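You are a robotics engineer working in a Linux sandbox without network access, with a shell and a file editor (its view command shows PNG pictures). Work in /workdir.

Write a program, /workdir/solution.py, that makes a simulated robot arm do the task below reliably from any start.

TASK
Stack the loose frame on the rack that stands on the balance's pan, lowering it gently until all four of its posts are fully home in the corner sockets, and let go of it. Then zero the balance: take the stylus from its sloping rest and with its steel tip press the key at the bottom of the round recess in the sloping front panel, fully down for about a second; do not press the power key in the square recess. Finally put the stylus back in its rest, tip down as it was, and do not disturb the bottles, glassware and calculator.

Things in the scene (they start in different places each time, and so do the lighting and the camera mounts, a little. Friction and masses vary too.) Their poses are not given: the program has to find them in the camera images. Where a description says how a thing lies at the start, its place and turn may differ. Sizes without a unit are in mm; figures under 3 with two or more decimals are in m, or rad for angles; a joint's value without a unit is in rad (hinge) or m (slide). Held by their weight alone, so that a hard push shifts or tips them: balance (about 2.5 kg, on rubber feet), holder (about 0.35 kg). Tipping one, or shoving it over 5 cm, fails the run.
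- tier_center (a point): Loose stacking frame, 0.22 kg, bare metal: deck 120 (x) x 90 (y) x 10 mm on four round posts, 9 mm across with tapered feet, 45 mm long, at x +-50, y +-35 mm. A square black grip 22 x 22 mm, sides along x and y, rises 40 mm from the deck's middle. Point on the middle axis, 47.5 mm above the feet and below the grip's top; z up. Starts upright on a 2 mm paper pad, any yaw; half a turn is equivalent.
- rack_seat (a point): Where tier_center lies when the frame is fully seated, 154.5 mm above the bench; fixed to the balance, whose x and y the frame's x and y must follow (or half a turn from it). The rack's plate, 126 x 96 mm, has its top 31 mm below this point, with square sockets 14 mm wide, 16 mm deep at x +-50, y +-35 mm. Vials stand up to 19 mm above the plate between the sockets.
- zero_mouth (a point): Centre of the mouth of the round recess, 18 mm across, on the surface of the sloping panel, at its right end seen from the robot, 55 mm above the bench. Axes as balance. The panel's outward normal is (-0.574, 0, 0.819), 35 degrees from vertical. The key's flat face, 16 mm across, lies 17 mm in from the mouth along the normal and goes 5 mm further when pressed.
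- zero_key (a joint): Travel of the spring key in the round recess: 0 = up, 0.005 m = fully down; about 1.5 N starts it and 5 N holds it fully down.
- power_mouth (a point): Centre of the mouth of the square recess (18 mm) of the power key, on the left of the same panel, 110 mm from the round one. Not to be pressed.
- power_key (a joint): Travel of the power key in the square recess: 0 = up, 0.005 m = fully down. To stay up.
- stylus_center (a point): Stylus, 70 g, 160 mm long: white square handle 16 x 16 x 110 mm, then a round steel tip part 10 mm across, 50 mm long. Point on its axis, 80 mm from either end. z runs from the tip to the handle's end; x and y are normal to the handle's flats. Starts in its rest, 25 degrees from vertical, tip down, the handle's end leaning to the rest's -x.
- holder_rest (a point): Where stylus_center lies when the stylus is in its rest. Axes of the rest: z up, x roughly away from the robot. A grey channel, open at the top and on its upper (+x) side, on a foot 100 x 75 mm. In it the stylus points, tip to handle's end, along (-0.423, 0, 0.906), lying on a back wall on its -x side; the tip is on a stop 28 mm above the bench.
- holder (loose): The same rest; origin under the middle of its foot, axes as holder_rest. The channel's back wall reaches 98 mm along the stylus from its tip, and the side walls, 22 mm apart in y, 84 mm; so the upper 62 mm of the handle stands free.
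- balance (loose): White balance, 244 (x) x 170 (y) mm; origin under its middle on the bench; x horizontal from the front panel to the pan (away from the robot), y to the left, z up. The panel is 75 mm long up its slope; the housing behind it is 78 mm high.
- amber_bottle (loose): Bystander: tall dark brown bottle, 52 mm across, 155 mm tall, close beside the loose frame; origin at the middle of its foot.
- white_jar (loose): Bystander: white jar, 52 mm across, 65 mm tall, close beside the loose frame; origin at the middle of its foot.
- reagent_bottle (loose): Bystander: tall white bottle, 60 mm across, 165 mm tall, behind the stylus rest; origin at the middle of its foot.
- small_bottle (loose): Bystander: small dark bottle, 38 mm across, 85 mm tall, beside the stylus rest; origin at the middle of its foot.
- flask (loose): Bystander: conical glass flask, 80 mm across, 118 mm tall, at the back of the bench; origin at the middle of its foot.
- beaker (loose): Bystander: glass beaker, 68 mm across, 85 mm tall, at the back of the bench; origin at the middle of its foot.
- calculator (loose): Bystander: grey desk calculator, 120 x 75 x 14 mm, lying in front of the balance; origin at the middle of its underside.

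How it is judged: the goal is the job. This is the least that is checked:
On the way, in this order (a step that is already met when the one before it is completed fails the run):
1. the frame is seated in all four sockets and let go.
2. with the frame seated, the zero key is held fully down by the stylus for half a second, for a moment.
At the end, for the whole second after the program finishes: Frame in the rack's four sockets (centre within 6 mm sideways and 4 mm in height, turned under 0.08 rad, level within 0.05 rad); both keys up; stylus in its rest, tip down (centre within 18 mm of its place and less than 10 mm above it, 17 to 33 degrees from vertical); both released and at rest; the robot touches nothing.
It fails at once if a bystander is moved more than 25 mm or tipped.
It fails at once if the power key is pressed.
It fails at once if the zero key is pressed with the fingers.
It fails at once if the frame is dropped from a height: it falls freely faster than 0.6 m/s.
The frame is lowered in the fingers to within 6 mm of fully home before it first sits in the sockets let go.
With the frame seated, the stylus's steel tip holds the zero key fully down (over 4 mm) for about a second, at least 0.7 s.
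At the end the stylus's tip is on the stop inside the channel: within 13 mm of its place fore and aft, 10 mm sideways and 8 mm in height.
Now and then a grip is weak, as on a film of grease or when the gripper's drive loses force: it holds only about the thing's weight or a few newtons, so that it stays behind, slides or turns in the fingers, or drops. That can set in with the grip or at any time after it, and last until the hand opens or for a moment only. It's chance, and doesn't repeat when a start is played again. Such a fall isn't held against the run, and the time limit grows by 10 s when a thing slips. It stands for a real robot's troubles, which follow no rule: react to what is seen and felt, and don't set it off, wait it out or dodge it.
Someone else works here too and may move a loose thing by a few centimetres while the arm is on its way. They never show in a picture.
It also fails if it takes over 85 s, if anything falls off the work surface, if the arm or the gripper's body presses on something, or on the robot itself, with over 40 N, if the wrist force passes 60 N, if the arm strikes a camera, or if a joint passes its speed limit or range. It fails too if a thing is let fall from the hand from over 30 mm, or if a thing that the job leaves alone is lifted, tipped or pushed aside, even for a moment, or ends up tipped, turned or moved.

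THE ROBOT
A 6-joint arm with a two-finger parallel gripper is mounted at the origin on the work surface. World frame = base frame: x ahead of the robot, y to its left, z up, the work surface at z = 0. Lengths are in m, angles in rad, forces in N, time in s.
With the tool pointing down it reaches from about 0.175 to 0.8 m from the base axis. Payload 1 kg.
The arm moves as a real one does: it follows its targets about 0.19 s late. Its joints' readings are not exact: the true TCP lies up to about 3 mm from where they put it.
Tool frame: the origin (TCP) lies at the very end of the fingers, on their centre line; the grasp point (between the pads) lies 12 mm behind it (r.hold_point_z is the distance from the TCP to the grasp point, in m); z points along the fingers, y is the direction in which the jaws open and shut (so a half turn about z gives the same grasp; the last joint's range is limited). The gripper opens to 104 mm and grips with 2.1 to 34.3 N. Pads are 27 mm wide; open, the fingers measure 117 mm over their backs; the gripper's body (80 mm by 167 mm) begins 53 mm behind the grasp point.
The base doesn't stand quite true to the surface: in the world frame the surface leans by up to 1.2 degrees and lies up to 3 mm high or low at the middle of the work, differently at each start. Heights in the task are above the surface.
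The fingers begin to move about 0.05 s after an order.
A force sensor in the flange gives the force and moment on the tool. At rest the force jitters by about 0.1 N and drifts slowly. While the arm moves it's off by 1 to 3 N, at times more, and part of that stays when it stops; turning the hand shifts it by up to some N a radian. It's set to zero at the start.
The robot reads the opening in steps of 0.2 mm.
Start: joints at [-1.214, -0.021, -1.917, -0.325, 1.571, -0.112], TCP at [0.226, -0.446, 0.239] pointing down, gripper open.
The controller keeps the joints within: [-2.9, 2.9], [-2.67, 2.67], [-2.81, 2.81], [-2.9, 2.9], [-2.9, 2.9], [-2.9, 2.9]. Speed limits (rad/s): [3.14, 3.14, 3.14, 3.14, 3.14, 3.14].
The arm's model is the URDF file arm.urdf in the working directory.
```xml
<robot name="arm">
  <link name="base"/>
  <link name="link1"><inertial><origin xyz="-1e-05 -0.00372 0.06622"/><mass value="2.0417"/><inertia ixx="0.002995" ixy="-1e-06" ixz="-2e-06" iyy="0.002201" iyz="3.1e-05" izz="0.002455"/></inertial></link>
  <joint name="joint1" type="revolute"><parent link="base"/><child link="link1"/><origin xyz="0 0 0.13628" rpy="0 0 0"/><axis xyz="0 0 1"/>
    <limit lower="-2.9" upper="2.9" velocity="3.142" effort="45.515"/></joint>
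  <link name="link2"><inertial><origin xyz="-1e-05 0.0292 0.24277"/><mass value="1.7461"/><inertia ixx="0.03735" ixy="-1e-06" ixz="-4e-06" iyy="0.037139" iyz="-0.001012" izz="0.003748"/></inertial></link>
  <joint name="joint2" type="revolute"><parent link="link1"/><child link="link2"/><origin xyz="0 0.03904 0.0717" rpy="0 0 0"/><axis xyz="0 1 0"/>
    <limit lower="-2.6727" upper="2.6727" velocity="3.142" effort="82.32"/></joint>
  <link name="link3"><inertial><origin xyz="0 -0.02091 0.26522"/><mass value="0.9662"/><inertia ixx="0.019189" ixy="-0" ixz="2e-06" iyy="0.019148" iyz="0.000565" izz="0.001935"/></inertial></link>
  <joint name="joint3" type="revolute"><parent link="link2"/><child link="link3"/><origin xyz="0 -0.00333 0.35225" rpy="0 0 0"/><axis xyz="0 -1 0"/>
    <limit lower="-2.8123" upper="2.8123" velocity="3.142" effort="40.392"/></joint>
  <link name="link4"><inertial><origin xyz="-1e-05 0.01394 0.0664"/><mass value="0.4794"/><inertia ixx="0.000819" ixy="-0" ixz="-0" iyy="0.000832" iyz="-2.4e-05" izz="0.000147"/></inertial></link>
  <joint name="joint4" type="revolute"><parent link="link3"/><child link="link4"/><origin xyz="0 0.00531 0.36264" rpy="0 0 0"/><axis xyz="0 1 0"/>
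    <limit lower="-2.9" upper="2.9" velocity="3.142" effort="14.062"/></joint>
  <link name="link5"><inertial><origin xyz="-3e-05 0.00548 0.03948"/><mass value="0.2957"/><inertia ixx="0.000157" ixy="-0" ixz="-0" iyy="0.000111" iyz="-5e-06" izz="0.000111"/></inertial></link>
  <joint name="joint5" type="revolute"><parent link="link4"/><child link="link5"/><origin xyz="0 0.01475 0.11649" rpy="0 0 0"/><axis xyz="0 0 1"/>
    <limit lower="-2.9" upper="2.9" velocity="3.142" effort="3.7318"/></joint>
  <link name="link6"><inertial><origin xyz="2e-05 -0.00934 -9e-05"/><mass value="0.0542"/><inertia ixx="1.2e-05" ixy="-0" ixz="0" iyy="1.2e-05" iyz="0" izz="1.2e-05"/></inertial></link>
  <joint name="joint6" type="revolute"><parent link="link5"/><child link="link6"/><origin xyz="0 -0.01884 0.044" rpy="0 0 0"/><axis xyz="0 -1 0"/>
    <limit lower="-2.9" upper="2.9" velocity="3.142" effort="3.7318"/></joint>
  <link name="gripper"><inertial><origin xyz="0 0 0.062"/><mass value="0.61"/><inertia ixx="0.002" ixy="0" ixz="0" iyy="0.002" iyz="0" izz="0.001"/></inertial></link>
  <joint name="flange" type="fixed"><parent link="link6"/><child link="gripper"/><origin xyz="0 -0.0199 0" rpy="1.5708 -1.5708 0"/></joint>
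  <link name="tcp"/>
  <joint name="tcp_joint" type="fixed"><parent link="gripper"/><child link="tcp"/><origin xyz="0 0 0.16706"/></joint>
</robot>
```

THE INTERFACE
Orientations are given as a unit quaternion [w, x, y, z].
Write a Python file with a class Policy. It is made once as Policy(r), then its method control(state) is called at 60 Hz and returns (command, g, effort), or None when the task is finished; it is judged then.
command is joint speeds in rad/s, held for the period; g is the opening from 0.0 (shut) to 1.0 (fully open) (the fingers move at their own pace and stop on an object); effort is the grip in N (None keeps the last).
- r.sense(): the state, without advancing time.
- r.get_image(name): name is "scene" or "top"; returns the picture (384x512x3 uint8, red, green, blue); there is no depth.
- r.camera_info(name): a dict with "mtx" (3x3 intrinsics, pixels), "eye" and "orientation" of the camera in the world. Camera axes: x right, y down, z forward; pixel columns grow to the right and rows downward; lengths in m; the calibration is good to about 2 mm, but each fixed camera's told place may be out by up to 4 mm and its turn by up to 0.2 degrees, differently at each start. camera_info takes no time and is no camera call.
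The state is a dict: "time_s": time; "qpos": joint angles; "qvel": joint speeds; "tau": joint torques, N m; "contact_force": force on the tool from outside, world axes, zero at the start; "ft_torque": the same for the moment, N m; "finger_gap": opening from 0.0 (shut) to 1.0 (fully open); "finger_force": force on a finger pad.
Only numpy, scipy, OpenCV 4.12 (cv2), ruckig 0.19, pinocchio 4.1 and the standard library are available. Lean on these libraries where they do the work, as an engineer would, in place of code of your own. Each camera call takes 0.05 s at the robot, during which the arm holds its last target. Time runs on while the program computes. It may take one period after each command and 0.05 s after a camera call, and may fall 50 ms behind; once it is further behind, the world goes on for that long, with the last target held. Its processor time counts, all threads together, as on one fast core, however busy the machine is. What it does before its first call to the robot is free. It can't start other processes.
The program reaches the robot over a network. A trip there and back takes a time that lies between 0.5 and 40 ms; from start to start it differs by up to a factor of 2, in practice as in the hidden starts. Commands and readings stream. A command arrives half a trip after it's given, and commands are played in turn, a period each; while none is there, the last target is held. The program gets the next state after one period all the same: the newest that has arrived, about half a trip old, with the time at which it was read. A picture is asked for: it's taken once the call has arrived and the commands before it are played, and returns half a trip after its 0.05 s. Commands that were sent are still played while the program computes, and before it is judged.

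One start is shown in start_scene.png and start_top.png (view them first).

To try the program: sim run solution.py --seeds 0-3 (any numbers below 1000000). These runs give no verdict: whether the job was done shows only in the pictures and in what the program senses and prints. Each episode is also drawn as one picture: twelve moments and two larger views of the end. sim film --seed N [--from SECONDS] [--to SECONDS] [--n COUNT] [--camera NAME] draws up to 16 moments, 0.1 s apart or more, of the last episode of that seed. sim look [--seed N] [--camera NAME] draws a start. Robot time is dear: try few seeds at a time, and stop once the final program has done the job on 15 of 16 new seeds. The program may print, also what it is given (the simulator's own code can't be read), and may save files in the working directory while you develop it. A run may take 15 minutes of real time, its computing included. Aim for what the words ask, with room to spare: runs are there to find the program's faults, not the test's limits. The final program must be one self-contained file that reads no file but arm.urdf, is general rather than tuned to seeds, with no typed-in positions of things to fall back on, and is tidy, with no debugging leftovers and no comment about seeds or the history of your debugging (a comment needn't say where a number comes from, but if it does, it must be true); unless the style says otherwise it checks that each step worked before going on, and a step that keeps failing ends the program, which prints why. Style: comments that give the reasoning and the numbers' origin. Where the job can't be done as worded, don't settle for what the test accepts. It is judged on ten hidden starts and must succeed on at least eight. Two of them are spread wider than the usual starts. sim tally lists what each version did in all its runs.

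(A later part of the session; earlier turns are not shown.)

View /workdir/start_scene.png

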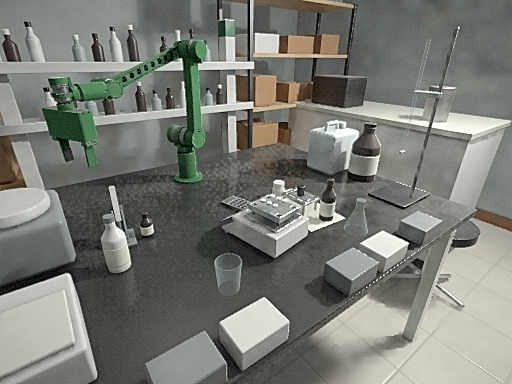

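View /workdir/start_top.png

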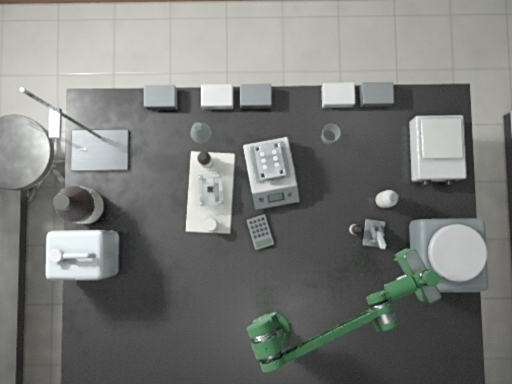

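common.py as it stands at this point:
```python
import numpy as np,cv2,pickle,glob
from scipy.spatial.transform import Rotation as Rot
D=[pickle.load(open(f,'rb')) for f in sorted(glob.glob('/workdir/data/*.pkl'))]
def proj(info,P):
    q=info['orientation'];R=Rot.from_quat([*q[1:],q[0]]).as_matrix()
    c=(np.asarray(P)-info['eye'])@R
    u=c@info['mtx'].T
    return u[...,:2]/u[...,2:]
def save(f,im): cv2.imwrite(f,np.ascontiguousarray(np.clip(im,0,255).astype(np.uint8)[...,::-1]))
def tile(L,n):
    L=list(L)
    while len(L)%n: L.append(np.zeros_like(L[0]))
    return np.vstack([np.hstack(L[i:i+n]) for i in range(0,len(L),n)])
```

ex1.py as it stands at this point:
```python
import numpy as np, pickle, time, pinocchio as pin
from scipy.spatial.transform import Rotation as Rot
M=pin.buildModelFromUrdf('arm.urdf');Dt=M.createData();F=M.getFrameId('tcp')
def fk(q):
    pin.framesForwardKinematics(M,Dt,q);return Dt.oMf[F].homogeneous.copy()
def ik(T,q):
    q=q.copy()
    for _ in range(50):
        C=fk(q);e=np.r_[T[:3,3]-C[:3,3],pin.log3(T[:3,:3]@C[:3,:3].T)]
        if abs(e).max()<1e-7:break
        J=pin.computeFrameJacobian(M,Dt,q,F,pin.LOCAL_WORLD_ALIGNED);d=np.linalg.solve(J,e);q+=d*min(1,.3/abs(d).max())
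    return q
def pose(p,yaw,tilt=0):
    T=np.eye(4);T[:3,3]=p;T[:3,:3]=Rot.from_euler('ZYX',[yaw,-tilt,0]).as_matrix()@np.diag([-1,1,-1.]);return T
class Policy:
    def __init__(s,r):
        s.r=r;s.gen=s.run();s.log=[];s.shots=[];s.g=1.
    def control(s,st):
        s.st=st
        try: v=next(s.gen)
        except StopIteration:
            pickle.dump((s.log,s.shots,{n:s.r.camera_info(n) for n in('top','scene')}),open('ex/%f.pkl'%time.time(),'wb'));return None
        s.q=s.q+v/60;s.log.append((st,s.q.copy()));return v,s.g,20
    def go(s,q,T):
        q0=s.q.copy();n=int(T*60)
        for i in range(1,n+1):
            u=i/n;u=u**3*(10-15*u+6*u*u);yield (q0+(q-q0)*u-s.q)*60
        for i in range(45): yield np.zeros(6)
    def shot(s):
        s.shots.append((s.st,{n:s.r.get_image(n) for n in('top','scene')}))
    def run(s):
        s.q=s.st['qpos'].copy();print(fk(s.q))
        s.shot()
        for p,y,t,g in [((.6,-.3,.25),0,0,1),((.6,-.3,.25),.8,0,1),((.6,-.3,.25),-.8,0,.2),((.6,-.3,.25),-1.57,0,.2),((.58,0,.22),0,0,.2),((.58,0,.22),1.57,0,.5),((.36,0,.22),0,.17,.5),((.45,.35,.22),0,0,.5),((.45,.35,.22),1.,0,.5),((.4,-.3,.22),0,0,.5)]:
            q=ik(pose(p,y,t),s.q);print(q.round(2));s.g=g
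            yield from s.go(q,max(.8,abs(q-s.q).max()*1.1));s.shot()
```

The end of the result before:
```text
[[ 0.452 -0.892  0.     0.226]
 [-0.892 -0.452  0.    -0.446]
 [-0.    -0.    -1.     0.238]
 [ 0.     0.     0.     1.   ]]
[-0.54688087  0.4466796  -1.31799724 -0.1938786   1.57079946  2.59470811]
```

```bash
cd /workdir; sed -i 's/np.diag(\[-1,1,-1.\])/np.diag([1,-1,-1.])/' ex1.py; sim run ex1.py --seeds 0-2 | head -40; cat > an1.py <<'E'
from common import *
from ex1 import fk
np.set_printoptions(precision=4,suppress=True,linewidth=200)
for f in sorted(glob.glob('ex/*.pkl')):
    log,shots,info=pickle.load(open(f,'rb'))
    t=np.array([l[0]['time_s'] for l in log]);Q=np.array([l[0]['qpos'] for l in log]);C=np.array([l[1] for l in log]);Fo=np.array([l[0]['contact_force'] for l in log]);Mo=np.array([l[0]['ft_torque'] for l in log])
    for st,im in shots[1:]:
        i=min(np.searchsorted(t,st['time_s']),len(t))-1
        print((Q[i]-C[i])*1e3,(fk(Q[i])-fk(C[i]))[:3,3]*1e3,Fo[i-10:i].mean(0),Fo[i-10:i].std(0).round(2),Mo[i-10:i].mean(0))
for i in range(40,200,3): print(t[i],(fk(Q[i])-fk(C[i]))[:3,3]*1e3,Fo[i],Mo[i])
log,shots,info=pickle.load(open(sorted(glob.glob('ex/*.pkl'))[0],'rb'))
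for n,w in(('top',45),('scene',70)):
    L=[]
    for st,im in shots:
        T=fk(st['qpos']);u=proj(info[n],T[:3,3]-T[:3,2]*.09)
        L.append(cv2.resize(cv2.getRectSubPix(im[n],(2*w,2*w),tuple(u.round())),(480,480),interpolation=cv2.INTER_CUBIC))
    save(n+'.png',tile(L,4))
E
python3 an1.py
```

View /workdir/top.png

View /workdir/scene.png

```text
seed 0: ran (22.22 s)
  peaks (forces smoothed over 0.04 s; joint_speed as a share of its limit): {'wrist_N': 2.67, 'joint_speed': 0.55}
  printed:
    [[ 0.45363734 -0.89118518 -0.00146     0.22637028]
     [-0.89114628 -0.45363186  0.00874255 -0.44338019]
     [-0.00845353 -0.00266488 -0.99996072  0.23583281]
     [ 0.          0.          0.          1.        ]]
    [-0.55  0.45 -1.32 -0.19  1.57 -0.55]
    [-0.55  0.45 -1.32 -0.19  1.57 -1.35]
    [-0.55  0.45 -1.32 -0.19  1.57  0.25]
    [-0.55  0.45 -1.32 -0.19  1.57  1.02]
    [-0.1   0.22 -1.71 -0.35  1.57 -0.1 ]
    [-0.1   0.22 -1.71 -0.35  1.57 -1.67]
    [-0.17 -0.54 -2.43 -0.49  1.6  -0.17]
    [ 0.56  0.19 -1.74 -0.36  1.57  0.56]
    [ 0.56  0.19 -1.74 -0.36  1.57 -0.44]
    [-0.76 -0.   -1.95 -0.38  1.57 -0.76]
seed 1: ran (22.23 s)
  peaks (forces smoothed over 0.04 s; joint_speed as a share of its limit): {'wrist_N': 2.67, 'joint_speed': 0.55}
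  printed:
    [[ 4.49968736e-01 -8.93032149e-01 -4.66022676e-03  2.23819658e-01]
     [-8.93000780e-01 -4.49992199e-01  7.52515237e-03 -4.44589893e-01]
     [-8.81726868e-03  7.75502830e-04 -9.99960826e-01  2.35826978e-01]
     [ 0.00000000e+00  0.00000000e+00  0.00000000e+00  1.00000000e+00]]
    [-0.55  0.45 -1.32 -0.19  1.57 -0.55]
    [-0.55  0.45 -1.32 -0.19  1.57 -1.35]
    [-0.55  0.45 -1.32 -0.19  1.57  0.25]
    [-0.55  0.45 -1.32 -0.19  1.57  1.02]
    [-0.1   0.22 -1.71 -0.35  1.57 -0.1 ]
    [-0.1   0.22 -1.71 -0.35  1.57 -1.67]
    [-0.17 -0.54 -2.43 -0.49  1.6  -0.17]
    [ 0.56  0.19 -1.74 -0.36  1.57  0.56]
    [ 0.56  0.19 -1.74 -0.36  1.57 -0.44]
    [-0.76 -0.   -1.95 -0.38  1.57 -0.76]
seed 2: ran (22.31 s, 0.05 s of it while the program computed)
  peaks (forces smoothed over 0.04 s; joint_speed as a share of its limit): {'wrist_N': 2.67, 'joint_speed': 0.55}
  printed:
    [[ 0.453662   -0.89117165 -0.00196854  0.22640542]
     [-0.89111786 -0.45365716  0.01020501 -0.4433676 ]
     [-0.00998746 -0.00287542 -0.99994599  0.23510096]
[-2.8758 -1.5932  3.581  -4.8142 -1.6321 -0.3093] [ 0.5776 -3.0023  3.6977] [-0.373   2.2464  0.025 ] [0.16 0.16 0.19] [-0.0041 -0.0077 -0.0097]
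[-2.1402 -1.4464  3.7908 -4.8661 -1.7522 -0.0943] [ 0.8509 -2.6203  3.7166] [-2.0736  2.956   0.0444] [0.14 0.11 0.19] [ 0.0007 -0.0164  0.0073]
[-2.146  -1.4411  3.7862 -5.0989 -1.8427  0.341 ] [ 0.8791 -2.664   3.7486] [-0.3616  0.4596  0.4257] [0.2  0.17 0.1 ] [ 0.0043 -0.0028 -0.0111]
[-2.1357 -1.4312  3.9304 -5.0994 -1.8315 -0.0626] [ 0.9174 -2.6766  3.8168] [-1.2692 -1.0095  0.2457] [0.22 0.14 0.19] [ 0.0101 -0.0086  0.0184]
[-2.372  -1.3503  3.9369 -5.0961 -1.6163 -0.4642] [ 2.2794 -1.9358  3.5808] [0.025  1.833  0.3931] [0.19 0.18 0.21] [-0.0073 -0.0029 -0.0035]
[-2.1462 -1.4263  3.8216 -5.1305 -1.7544 -0.0986] [ 2.2452 -1.8295  3.5725] [-3.0116  2.4218  0.4076] [0.2  0.1  0.17] [ 0.0082 -0.0169  0.0331]
[-2.1708 -1.4112  3.8566 -5.1035 -1.9251  0.3656] [ 1.8847 -1.5161  3.5541] [0.1419 2.3933 0.7444] [0.2  0.09 0.12] [-0.0136  0.082  -0.0067]
[-2.6918 -1.7245  3.5888 -5.2004 -1.4733 -0.083 ] [ 2.9934 -0.2824  3.6196] [0.0194 1.7932 0.2912] [0.17 0.13 0.17] [-0.0025 -0.002   0.0005]
[-2.1532 -1.4221  3.805  -5.1063 -1.7666 -0.4725] [ 2.8852 -0.0593  3.5409] [-2.159   2.8873  0.5127] [0.15 0.2  0.23] [-0.0084 -0.0175  0.0133]
[-0.4499 -1.3915  3.8829 -4.9999 -0.7614  0.1533] [ 1.4461 -1.8851  3.4372] [0.0039 2.6957 0.0696] [0.3  0.22 0.21] [ 0.0021 -0.0056 -0.0027]
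[-2.8018 -0.264   3.526  -4.7159 -1.5973 -0.2724] [ 0.6252 -2.9648  2.7621] [-10.2574  -3.7674  -0.1527] [0.18 0.11 0.2 ] [-0.1144  0.3527  0.0849]
[-2.0775 -0.038   3.7518 -4.7914 -1.7206 -0.0448] [ 0.9056 -2.5968  2.7399] [-12.1251 -11.4179  -0.4029] [0.12 0.13 0.11] [-0.3644  0.4115  0.154 ]
[-2.082  -0.053   3.7394 -5.0003 -1.8     0.3739] [ 0.9286 -2.6337  2.7775] [-3.4248  0.028  -0.3148] [0.18 0.17 0.16] [0.01   0.1203 0.0121]
[-2.0784 -0.0495  3.8866 -5.0029 -1.991  -0.0294] [ 0.9441 -2.6864  2.852 ] [ 4.2093 -1.8152 -0.3057] [0.08 0.2  0.15] [-0.0579 -0.1338 -0.0063]
[-2.2914  0.0519  3.8885 -5.0159 -1.4623 -0.4233] [ 2.2717 -1.8563  2.7306] [-9.5325 -4.1078 -0.1835] [0.26 0.2  0.15] [-0.1186  0.3285  0.0772]
[-2.0828 -0.0309  3.765  -5.0336 -1.6956 -0.0651] [ 2.2294 -1.7788  2.7194] [ -7.6479 -18.0934  -0.239 ] [0.19 0.18 0.15] [-0.5921  0.2735  0.1845]
[-2.1173 -0.0077  3.8064 -5.0047 -1.8881  0.374 ] [ 1.8761 -1.4875  3.0074] [-9.1688 -3.8489 -1.3817] [0.14 0.1  0.12] [-0.1239  0.3964  0.0506]
[-2.6381 -0.3322  3.5465 -5.0982 -1.452  -0.0493] [ 2.9607 -0.2616  2.7888] [-10.0972  -4.2614  -0.0417] [0.19 0.21 0.15] [-0.1243  0.34    0.0805]
[-2.0779 -0.0338  3.7475 -4.9982 -1.697  -0.4558] [ 2.8343 -0.0238  2.7036] [-11.1557 -13.5755  -0.0998] [0.19 0.22 0.09] [-0.4363  0.3908  0.1656]
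[-0.0377  0.021   3.8691 -4.9337 -0.8038  0.1583] [ 1.5668 -1.7282  2.7144] [-9.5927 -3.6922 -0.4544] [0.21 0.28 0.18] [-0.1152  0.3273  0.0777]
[-1.5845 -0.256   3.5766 -4.6359  2.0346 -0.0115] [ 1.3814 -1.5945  2.7702] [2.2703 7.0306 0.178 ] [0.36 0.31 0.4 ] [ 0.0384 -0.0087  0.1176]
[ 2.178  -0.0388  3.7667 -4.7697  1.8191  0.0688] [2.5649 0.5863 2.7447] [-0.5382 11.0719  0.0011] [0.2  0.17 0.22] [0.0815 0.0046 0.1669]
[ 2.2111 -0.0485  3.759  -4.9523  1.5747  0.5152] [2.5785 0.5451 2.7768] [1.1829 1.4235 0.2392] [0.19 0.18 0.17] [ 0.0121 -0.0078  0.0273]
[ 2.198  -0.0475  3.8867 -4.9352  1.7483  0.1048] [2.62   0.5515 2.8396] [-3.173  -1.3188  0.1391] [0.19 0.16 0.14] [-0.0071  0.0297 -0.04  ]
[ 2.8439  0.0475  3.923  -4.9446  1.9278 -0.3083] [2.3354 1.8288 2.7391] [2.8696 6.5881 0.2977] [0.21 0.16 0.2 ] [ 0.0467 -0.0206  0.1192]
[ 2.1226 -0.034   3.7766 -5.      1.8025  0.0712] [2.2963 1.3867 2.7217] [-4.9537 11.7853  0.0406] [0.12 0.18 0.17] [0.0892 0.0381 0.1338]
[ 2.1548 -0.0175  3.8116 -4.9332  1.5656  0.5269] [1.985  0.7612 3.0201] [1.8339 6.675  1.3394] [0.2  0.19 0.12] [0.0267 0.0598 0.1194]
[ 1.6099 -0.342   3.5535 -5.0422  1.4586  0.0997] [1.1425 2.1604 2.7888] [2.5085 6.097  0.2321] [0.16 0.14 0.13] [ 0.0422 -0.0165  0.1092]
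[ 2.1817 -0.0449  3.7749 -4.9575  1.9058 -0.3113] [0.9428 2.5284 2.7171] [-1.525  11.2441  0.2766] [0.24 0.18 0.21] [0.083  0.0077 0.1568]
[ 2.5141 -0.0047  3.8682 -4.8799  1.634   0.1942] [ 2.6699 -0.3283  2.7183] [ 3.0698  6.8612 -0.0302] [0.05 0.14 0.21] [ 0.054  -0.0154  0.1276]
0.775 [-109.6699  -78.9791    5.6647] [ 3.0959  4.6087 -3.2786] [-0.0244 -0.073   0.0793]
0.825 [-82.3162 -64.2947   5.7414] [ 2.3884  3.6087 -0.5323] [-0.0262 -0.0822  0.0967]
0.875 [-55.4425 -44.8172   5.0658] [3.932 6.398 0.166] [ 0.1668 -0.1942  0.0937]
0.925 [-35.2015 -29.0238   4.162 ] [ 2.405   6.6475 -1.3864] [ 0.1239 -0.1307  0.1082]
0.975 [-20.9695 -16.8947   3.3966] [ 4.883   6.5574 -0.554 ] [ 0.1323 -0.1298  0.1185]
1.025 [-11.7312  -8.7221   2.8976] [ 2.4035  6.5609 -0.0465] [ 0.0968 -0.0886  0.1078]
1.075 [-5.9957 -3.8117  2.6692] [2.1439 7.4795 0.4274] [ 0.1042 -0.0584  0.1062]
1.125 [-2.5842 -1.3591  2.6964] [ 2.4947  6.7674 -0.2744] [ 0.0623 -0.0382  0.1054]
1.175 [-0.6031 -0.2459  2.7876] [ 1.7965  6.8671 -0.4713] [ 0.0519 -0.0228  0.115 ]
1.225 [0.5194 0.1469 2.8544] [1.964  6.5293 0.2481] [ 0.0659 -0.0145  0.1001]
1.275 [1.1625 0.2218 2.8854] [2.2689 6.7793 0.5077] [ 0.0511 -0.007   0.1155]
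1.325 [1.5177 0.1464 2.8884] [1.9837 7.1628 0.4477] [ 0.048  -0.0288  0.1162]
1.375 [ 1.6805 -0.0421  2.8622] [2.1423 6.9652 0.4937] [ 0.0457 -0.021   0.1269]
1.425 [ 1.6877 -0.3935  2.8586] [2.6328 6.8833 0.2616] [ 0.0497 -0.0075  0.123 ]
1.475 [ 1.5482 -0.8968  2.8284] [2.6657 7.1152 0.4658] [ 0.0542 -0.0118  0.1049]
1.525 [ 1.3013 -1.556   2.8185] [2.6002 6.8059 0.4036] [ 0.0476 -0.0157  0.1156]
1.575 [ 0.8652 -2.4699  2.793 ] [ 2.5279  7.0951 -0.384 ] [ 0.046  -0.0124  0.1087]
1.625 [ 1.2071 -1.8979  2.7774] [ 2.2449  7.1531 -0.052 ] [ 0.0545 -0.0154  0.1137]
1.7917 [ 1.998  -0.4456  2.736 ] [1.9159 6.8708 0.2761] [ 0.0561 -0.0112  0.1206]
1.8417 [ 2.1489 -0.1532  2.7405] [2.2833 6.6465 0.438 ] [ 0.0441 -0.0206  0.1191]
1.8917 [2.269  0.0711 2.7336] [2.331  6.5197 0.2421] [ 0.0485 -0.0109  0.1133]
1.9417 [2.3637 0.2541 2.7271] [2.8589 6.7172 0.1163] [ 0.0416 -0.0179  0.1183]
1.9917 [2.4372 0.3987 2.7383] [2.2354 6.7867 0.1237] [ 0.0467 -0.007   0.1149]
2.0417 [2.4849 0.4922 2.7376] [2.1056 7.0065 0.3464] [ 0.0415 -0.0176  0.1102]
2.0917 [2.5209 0.5449 2.7509] [ 2.5839  6.8778 -0.313 ] [ 0.0526 -0.0037  0.1194]
2.1417 [2.5266 0.5651 2.7299] [ 2.2445  8.3558 -0.0929] [ 0.0557 -0.0172  0.1192]
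2.1917 [2.5372 0.586  2.7358] [ 2.8222  8.3932 -0.3567] [ 0.0575 -0.0064  0.1348]
2.2417 [2.5434 0.6069 2.728 ] [ 3.4235  8.2951 -0.2369] [ 0.0557 -0.015   0.1356]
2.2917 [2.5462 0.5976 2.7357] [2.9856 8.6528 0.911 ] [ 0.0586 -0.0117  0.1382]
2.3417 [2.5431 0.6155 2.7205] [1.4208 9.1975 0.4006] [ 0.0641 -0.0122  0.1385]
2.3917 [2.5508 0.6133 2.7246] [1.8013 9.4068 0.8592] [ 0.0718 -0.0149  0.1388]
2.4417 [2.5461 0.6148 2.7222] [0.3668 9.1208 0.2238] [ 0.0708 -0.0151  0.1573]
2.4917 [2.5458 0.6094 2.7295] [ 1.0666 10.4733  0.0188] [ 0.0816 -0.0066  0.2045]
2.5417 [2.5505 0.6089 2.7314] [ 0.1936 10.6561  0.1069] [ 0.0612 -0.0177  0.1567]
2.5917 [2.5461 0.6092 2.7384] [ 0.3631 11.1877 -0.0358] [0.0709 0.0127 0.1555]
2.6417 [2.5459 0.6175 2.7324] [ 0.4322 10.8928  0.5573] [0.0832 0.0039 0.1645]
2.6917 [2.5529 0.6133 2.7264] [-0.2261 10.4358  0.2606] [ 0.0722 -0.0021  0.1685]
2.7417 [2.5468 0.6129 2.7256] [-0.5716 10.2767  0.4127] [0.088  0.0043 0.1659]
2.7917 [2.5488 0.6128 2.7349] [-0.4644 10.8568  0.2953] [0.0964 0.0226 0.1771]
2.8417 [2.5505 0.617  2.7312] [-0.4062 11.0048  0.0495] [0.0851 0.0004 0.1604]
2.8917 [2.5469 0.6161 2.7231] [-0.641  10.8529  0.2591] [0.0819 0.014  0.1657]
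2.9417 [2.5507 0.6165 2.7349] [-1.0302 10.8298  0.1777] [0.0714 0.0077 0.1567]
2.9917 [2.5498 0.6222 2.7414] [-0.8163 10.7824  0.0045] [0.0895 0.0018 0.1508]
3.0417 [2.5446 0.6197 2.727 ] [-0.7516 10.7859 -0.2026] [ 0.0962 -0.0027  0.1685]
3.0917 [2.5469 0.6133 2.7404] [-0.6587 11.218   0.1061] [ 0.086  -0.0059  0.1621]
3.1417 [2.5483 0.6219 2.7285] [-0.5961 10.8957 -0.0114] [ 0.0843 -0.0001  0.1777]
3.1917 [2.5436 0.6142 2.7341] [-0.5242 10.8481 -0.1127] [ 0.0858 -0.003   0.1639]
3.2417 [2.5444 0.6133 2.7329] [-0.7354 11.082   0.3595] [0.0764 0.0049 0.1619]
3.2917 [2.5489 0.6171 2.7352] [-0.2544 11.3298 -0.1381] [0.0858 0.0046 0.1698]
3.3417 [2.5718 0.6082 2.7488] [-0.6153 11.2237 -0.0642] [0.0677 0.0047 0.1789]
3.3917 [2.5751 0.5997 2.7548] [-0.7111 11.0141  0.013 ] [0.0826 0.005  0.1704]
3.5583 [2.5869 0.5894 2.7738] [-0.5304 10.7797  0.0875] [ 0.0889 -0.0022  0.1669]
3.6083 [2.5838 0.585  2.7579] [-0.7833 11.1594  0.1716] [0.085  0.0119 0.16  ]
3.6583 [2.5977 0.5943 2.7784] [-0.7569 10.8061 -0.1725] [ 0.0999 -0.0002  0.1622]
```

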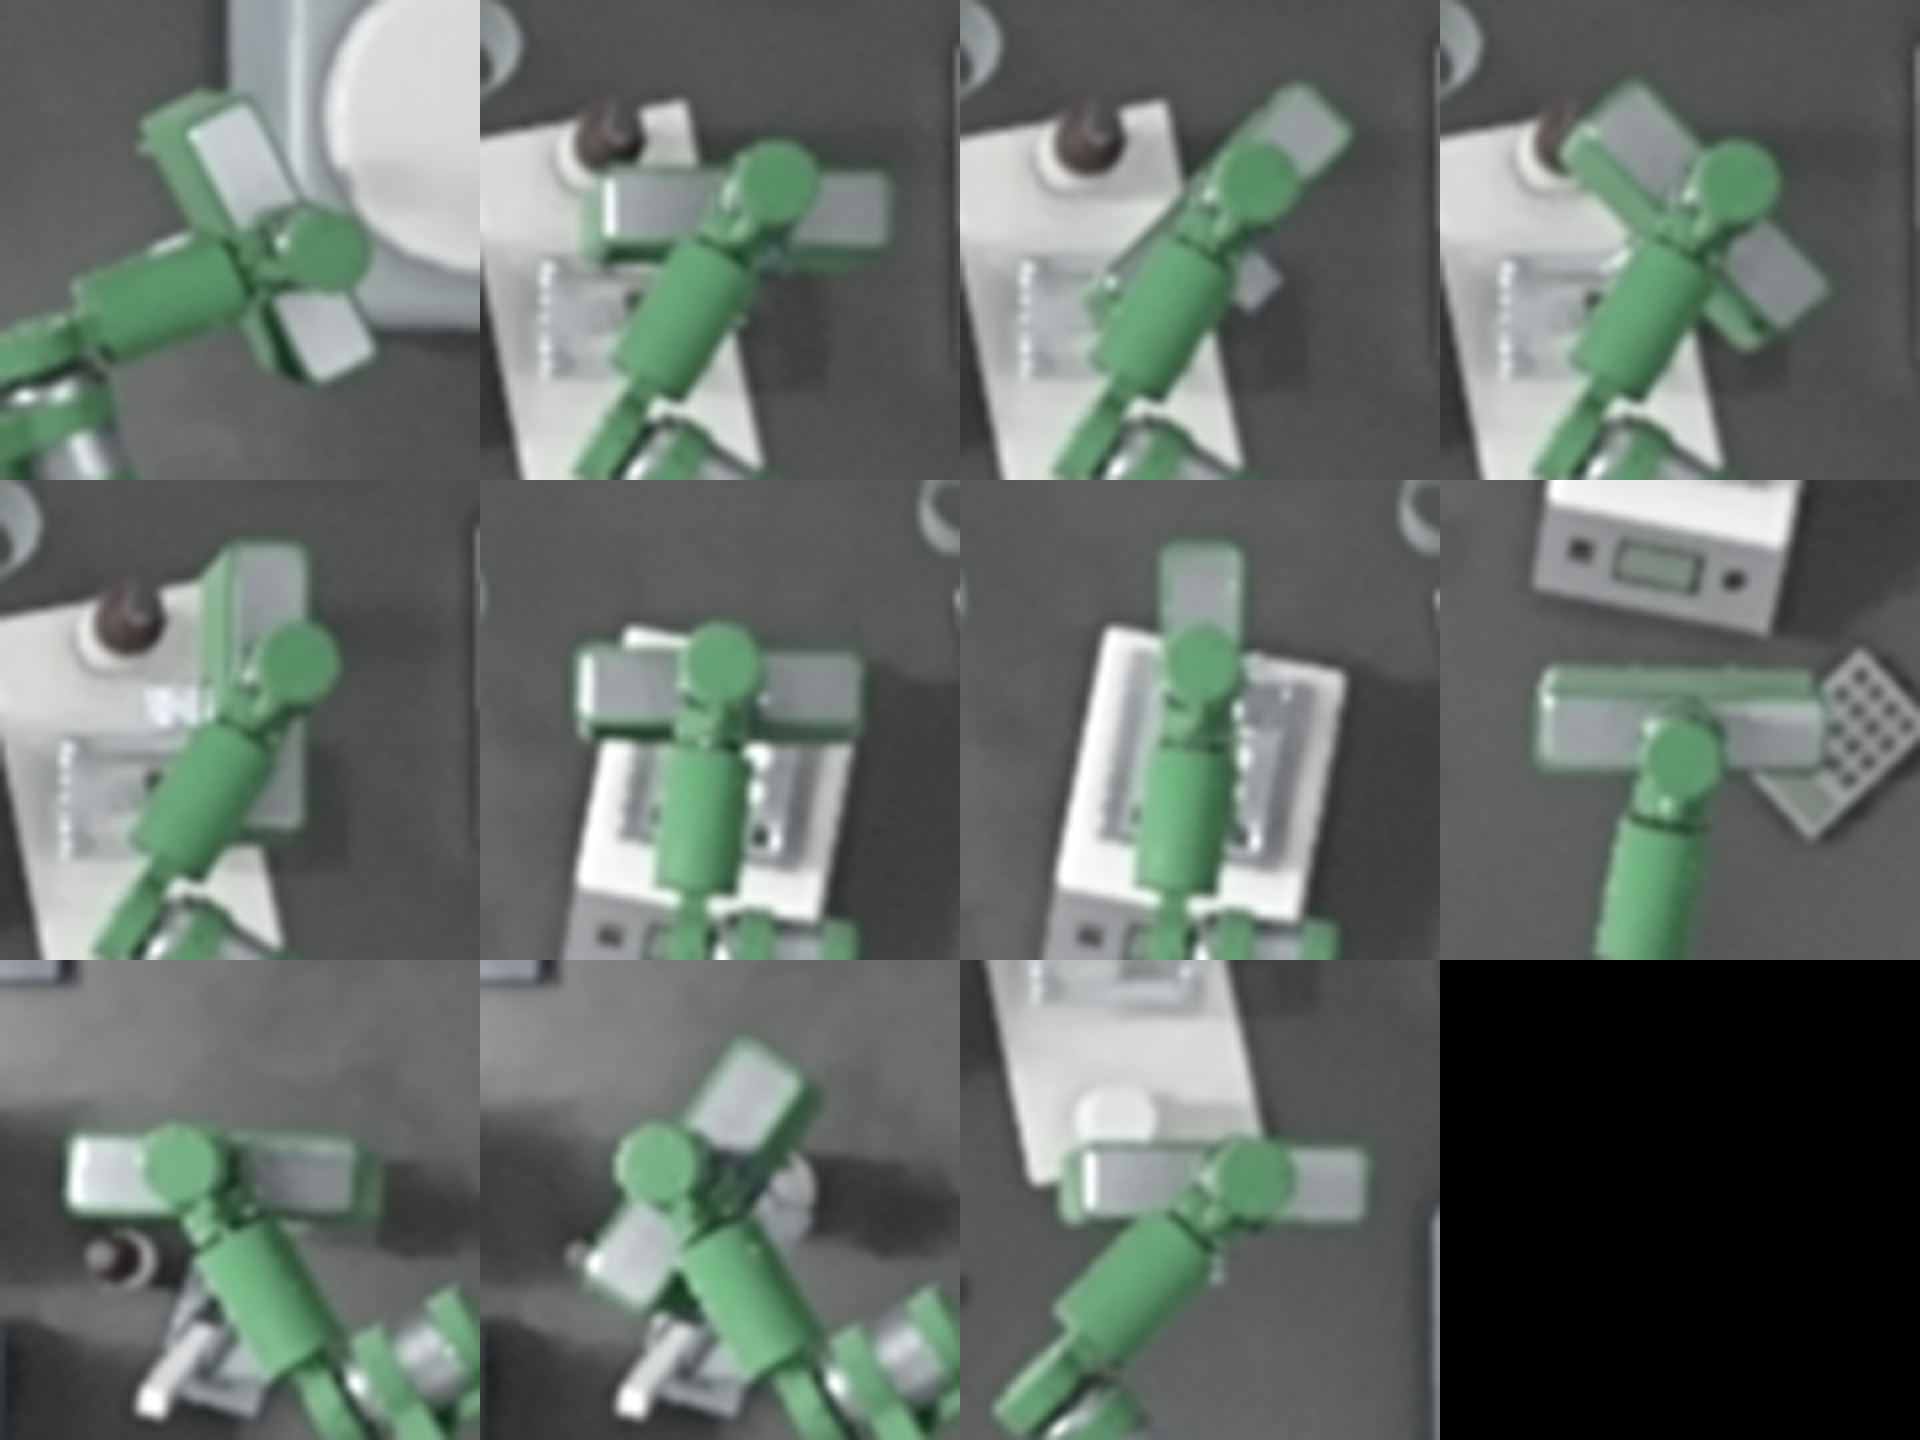

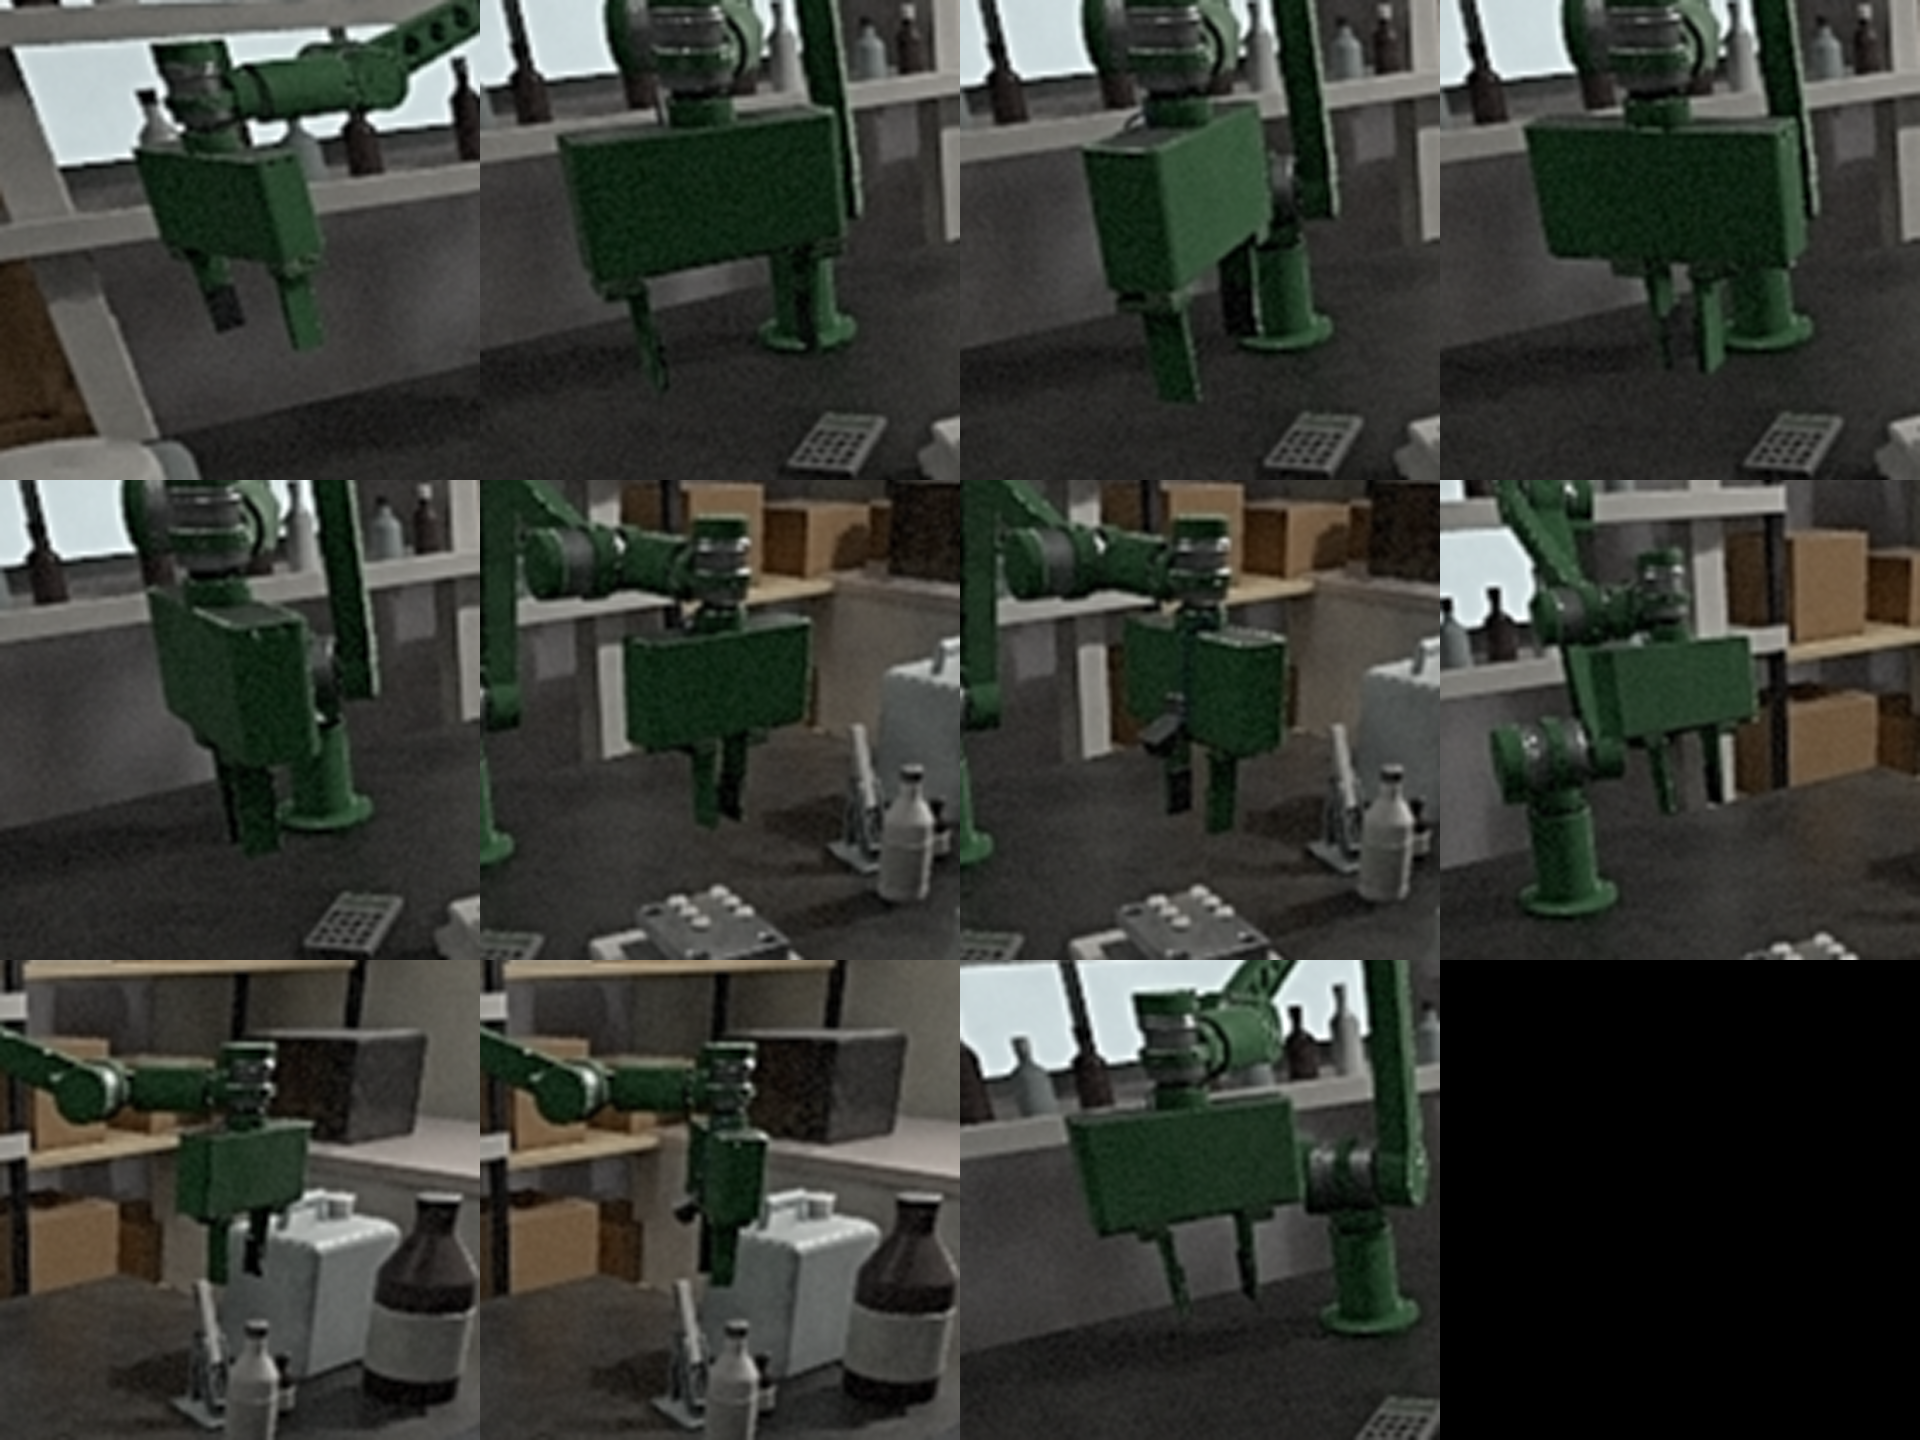

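```bash
cd /workdir; cat >> common.py <<'E'
np.set_printoptions(precision=4,suppress=True,linewidth=200)
for d in D:
    for n in('top','scene'): d[n+'m']=np.mean(d[n],0).astype(np.float32)
def rect(im,info,O,U,V,nu,nv):
    a,b=np.meshgrid(np.arange(-nu,nu+1),np.arange(-nv,nv+1))
    P=np.asarray(O)+a[...,None]*np.asarray(U)+b[...,None]*np.asarray(V)
    u=proj(info,P).astype(np.float32)
    return cv2.remap(im,u[...,0],u[...,1],cv2.INTER_CUBIC)
def Rz(a): return Rot.from_euler('z',a).as_matrix()
def orth(d,p,yaw,z,res,nu,nv,cam='top'):
    R=Rz(yaw);return rect(d[cam+'m'],d[cam+'_info'],[p[0],p[1],z],-R[:,1]*res,-R[:,0]*res,nu,nv)
E
cat > g1.py <<'E'
from common import *
from scipy.optimize import minimize
def tpl(res,nu,nv):
    y,x=np.meshgrid(-np.arange(-nu,nu+1)*res,-np.arange(-nv,nv+1)*res)
    t=np.zeros(x.shape,np.float32)
    t[(abs(abs(x)-.05)<.007)&(abs(abs(y)-.035)<.007)]=-1
    for a in(-.024,0,.024): t[np.hypot(x-a,abs(y)-.022)<.008]=.7
    return cv2.GaussianBlur(t,(0,0),.003/res)
B=[];L=[];L2=[]
for d in D:
    best=(-1,)
    for yaw in np.arange(-.4,.41,.04):
        g=orth(d,(.55,0),yaw,.1235,.003,110,90).mean(2)
        m=cv2.matchTemplate(g,tpl(.003,15,20),cv2.TM_CCOEFF_NORMED);_,v,_,l=cv2.minMaxLoc(m)
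        if v>best[0]: best=(v,*(np.array([.55,0,0])+Rz(yaw)@[-(l[1]+20-90)*.003,-(l[0]+15-110)*.003,0])[:2],yaw)
    t=tpl(.001,45,60)
    f=lambda p:-np.corrcoef(orth(d,p[:2]*1e-3,p[2]*.02,.1235,.001,45,60).mean(2).ravel(),t.ravel())[0,1]
    x0=np.array(best[1:])/[1e-3,1e-3,.02]
    r=minimize(f,x0,method='Nelder-Mead',options=dict(initial_simplex=np.vstack([x0,x0+np.eye(3)]),xatol=.02))
    p=r.x*[1e-3,1e-3,.02];print(best[0],-r.fun,p);B.append(p)
    L.append([orth(d,p,p[2],z,.0005,220,400) for z in(.1235,.078,.055)])
np.save('B.npy',B)
A=np.hstack(list(np.mean(L,0)));A=cv2.resize(A,None,fx=1.5,fy=1.5)
save('a.png',A)
E
python3 g1.py
```

View /workdir/a.png

```text
0.7125021815299988 0.7912802547840248 [ 0.6136 -0.1443 -0.2198]
0.597166121006012 0.7023240668255651 [0.5877 0.043  0.1903]
0.7610340714454651 0.8297349150600567 [ 0.5864 -0.0074 -0.1953]
0.6882547736167908 0.7728646069268541 [0.5672 0.0803 0.0358]
0.7358067035675049 0.8108631622221437 [ 0.6174  0.0662 -0.0948]
0.7344303131103516 0.8078190567365225 [ 0.6073  0.0696 -0.1952]
0.8061659336090088 0.8613504053796379 [ 0.617  -0.0359 -0.0563]
0.6801304221153259 0.7550264682526325 [0.5732 0.0072 0.1238]
0.7512248754501343 0.8136048170451983 [ 0.7079  0.0822 -0.1232]
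0.7067437171936035 0.7881557913967484 [ 0.576  -0.0927  0.1337]
0.7866693139076233 0.8572063759463717 [ 0.6543 -0.0377 -0.1506]
0.7000779509544373 0.7752972933212472 [ 0.5647 -0.1222 -0.2104]
0.6673473119735718 0.7388537444653904 [ 0.7025  0.0802 -0.1304]
0.6533408761024475 0.7347027090463026 [ 0.6783 -0.0796 -0.0984]
0.7382523417472839 0.8135746918840551 [0.6713 0.0138 0.1624]
0.641828179359436 0.7151083619428333 [ 0.6413  0.0853 -0.1924]
0.6889150738716125 0.760756110100567 [ 0.6999 -0.0134 -0.0604]
0.7360823154449463 0.815480507901442 [ 0.6304 -0.069  -0.059 ]
0.6801754832267761 0.754544056356573 [ 0.6813  0.0003 -0.181 ]
0.7033860087394714 0.7791734250551174 [ 0.5696 -0.0574 -0.1915]
0.7037190198898315 0.7855029560435345 [ 0.6829 -0.059   0.0108]
0.7446190714836121 0.82411506521638 [ 0.5799 -0.0656 -0.1856]
0.7888495326042175 0.8511585411576226 [ 0.6845 -0.0377  0.0654]
0.6689903140068054 0.7344039795077271 [ 0.697   0.0116 -0.175 ]
```

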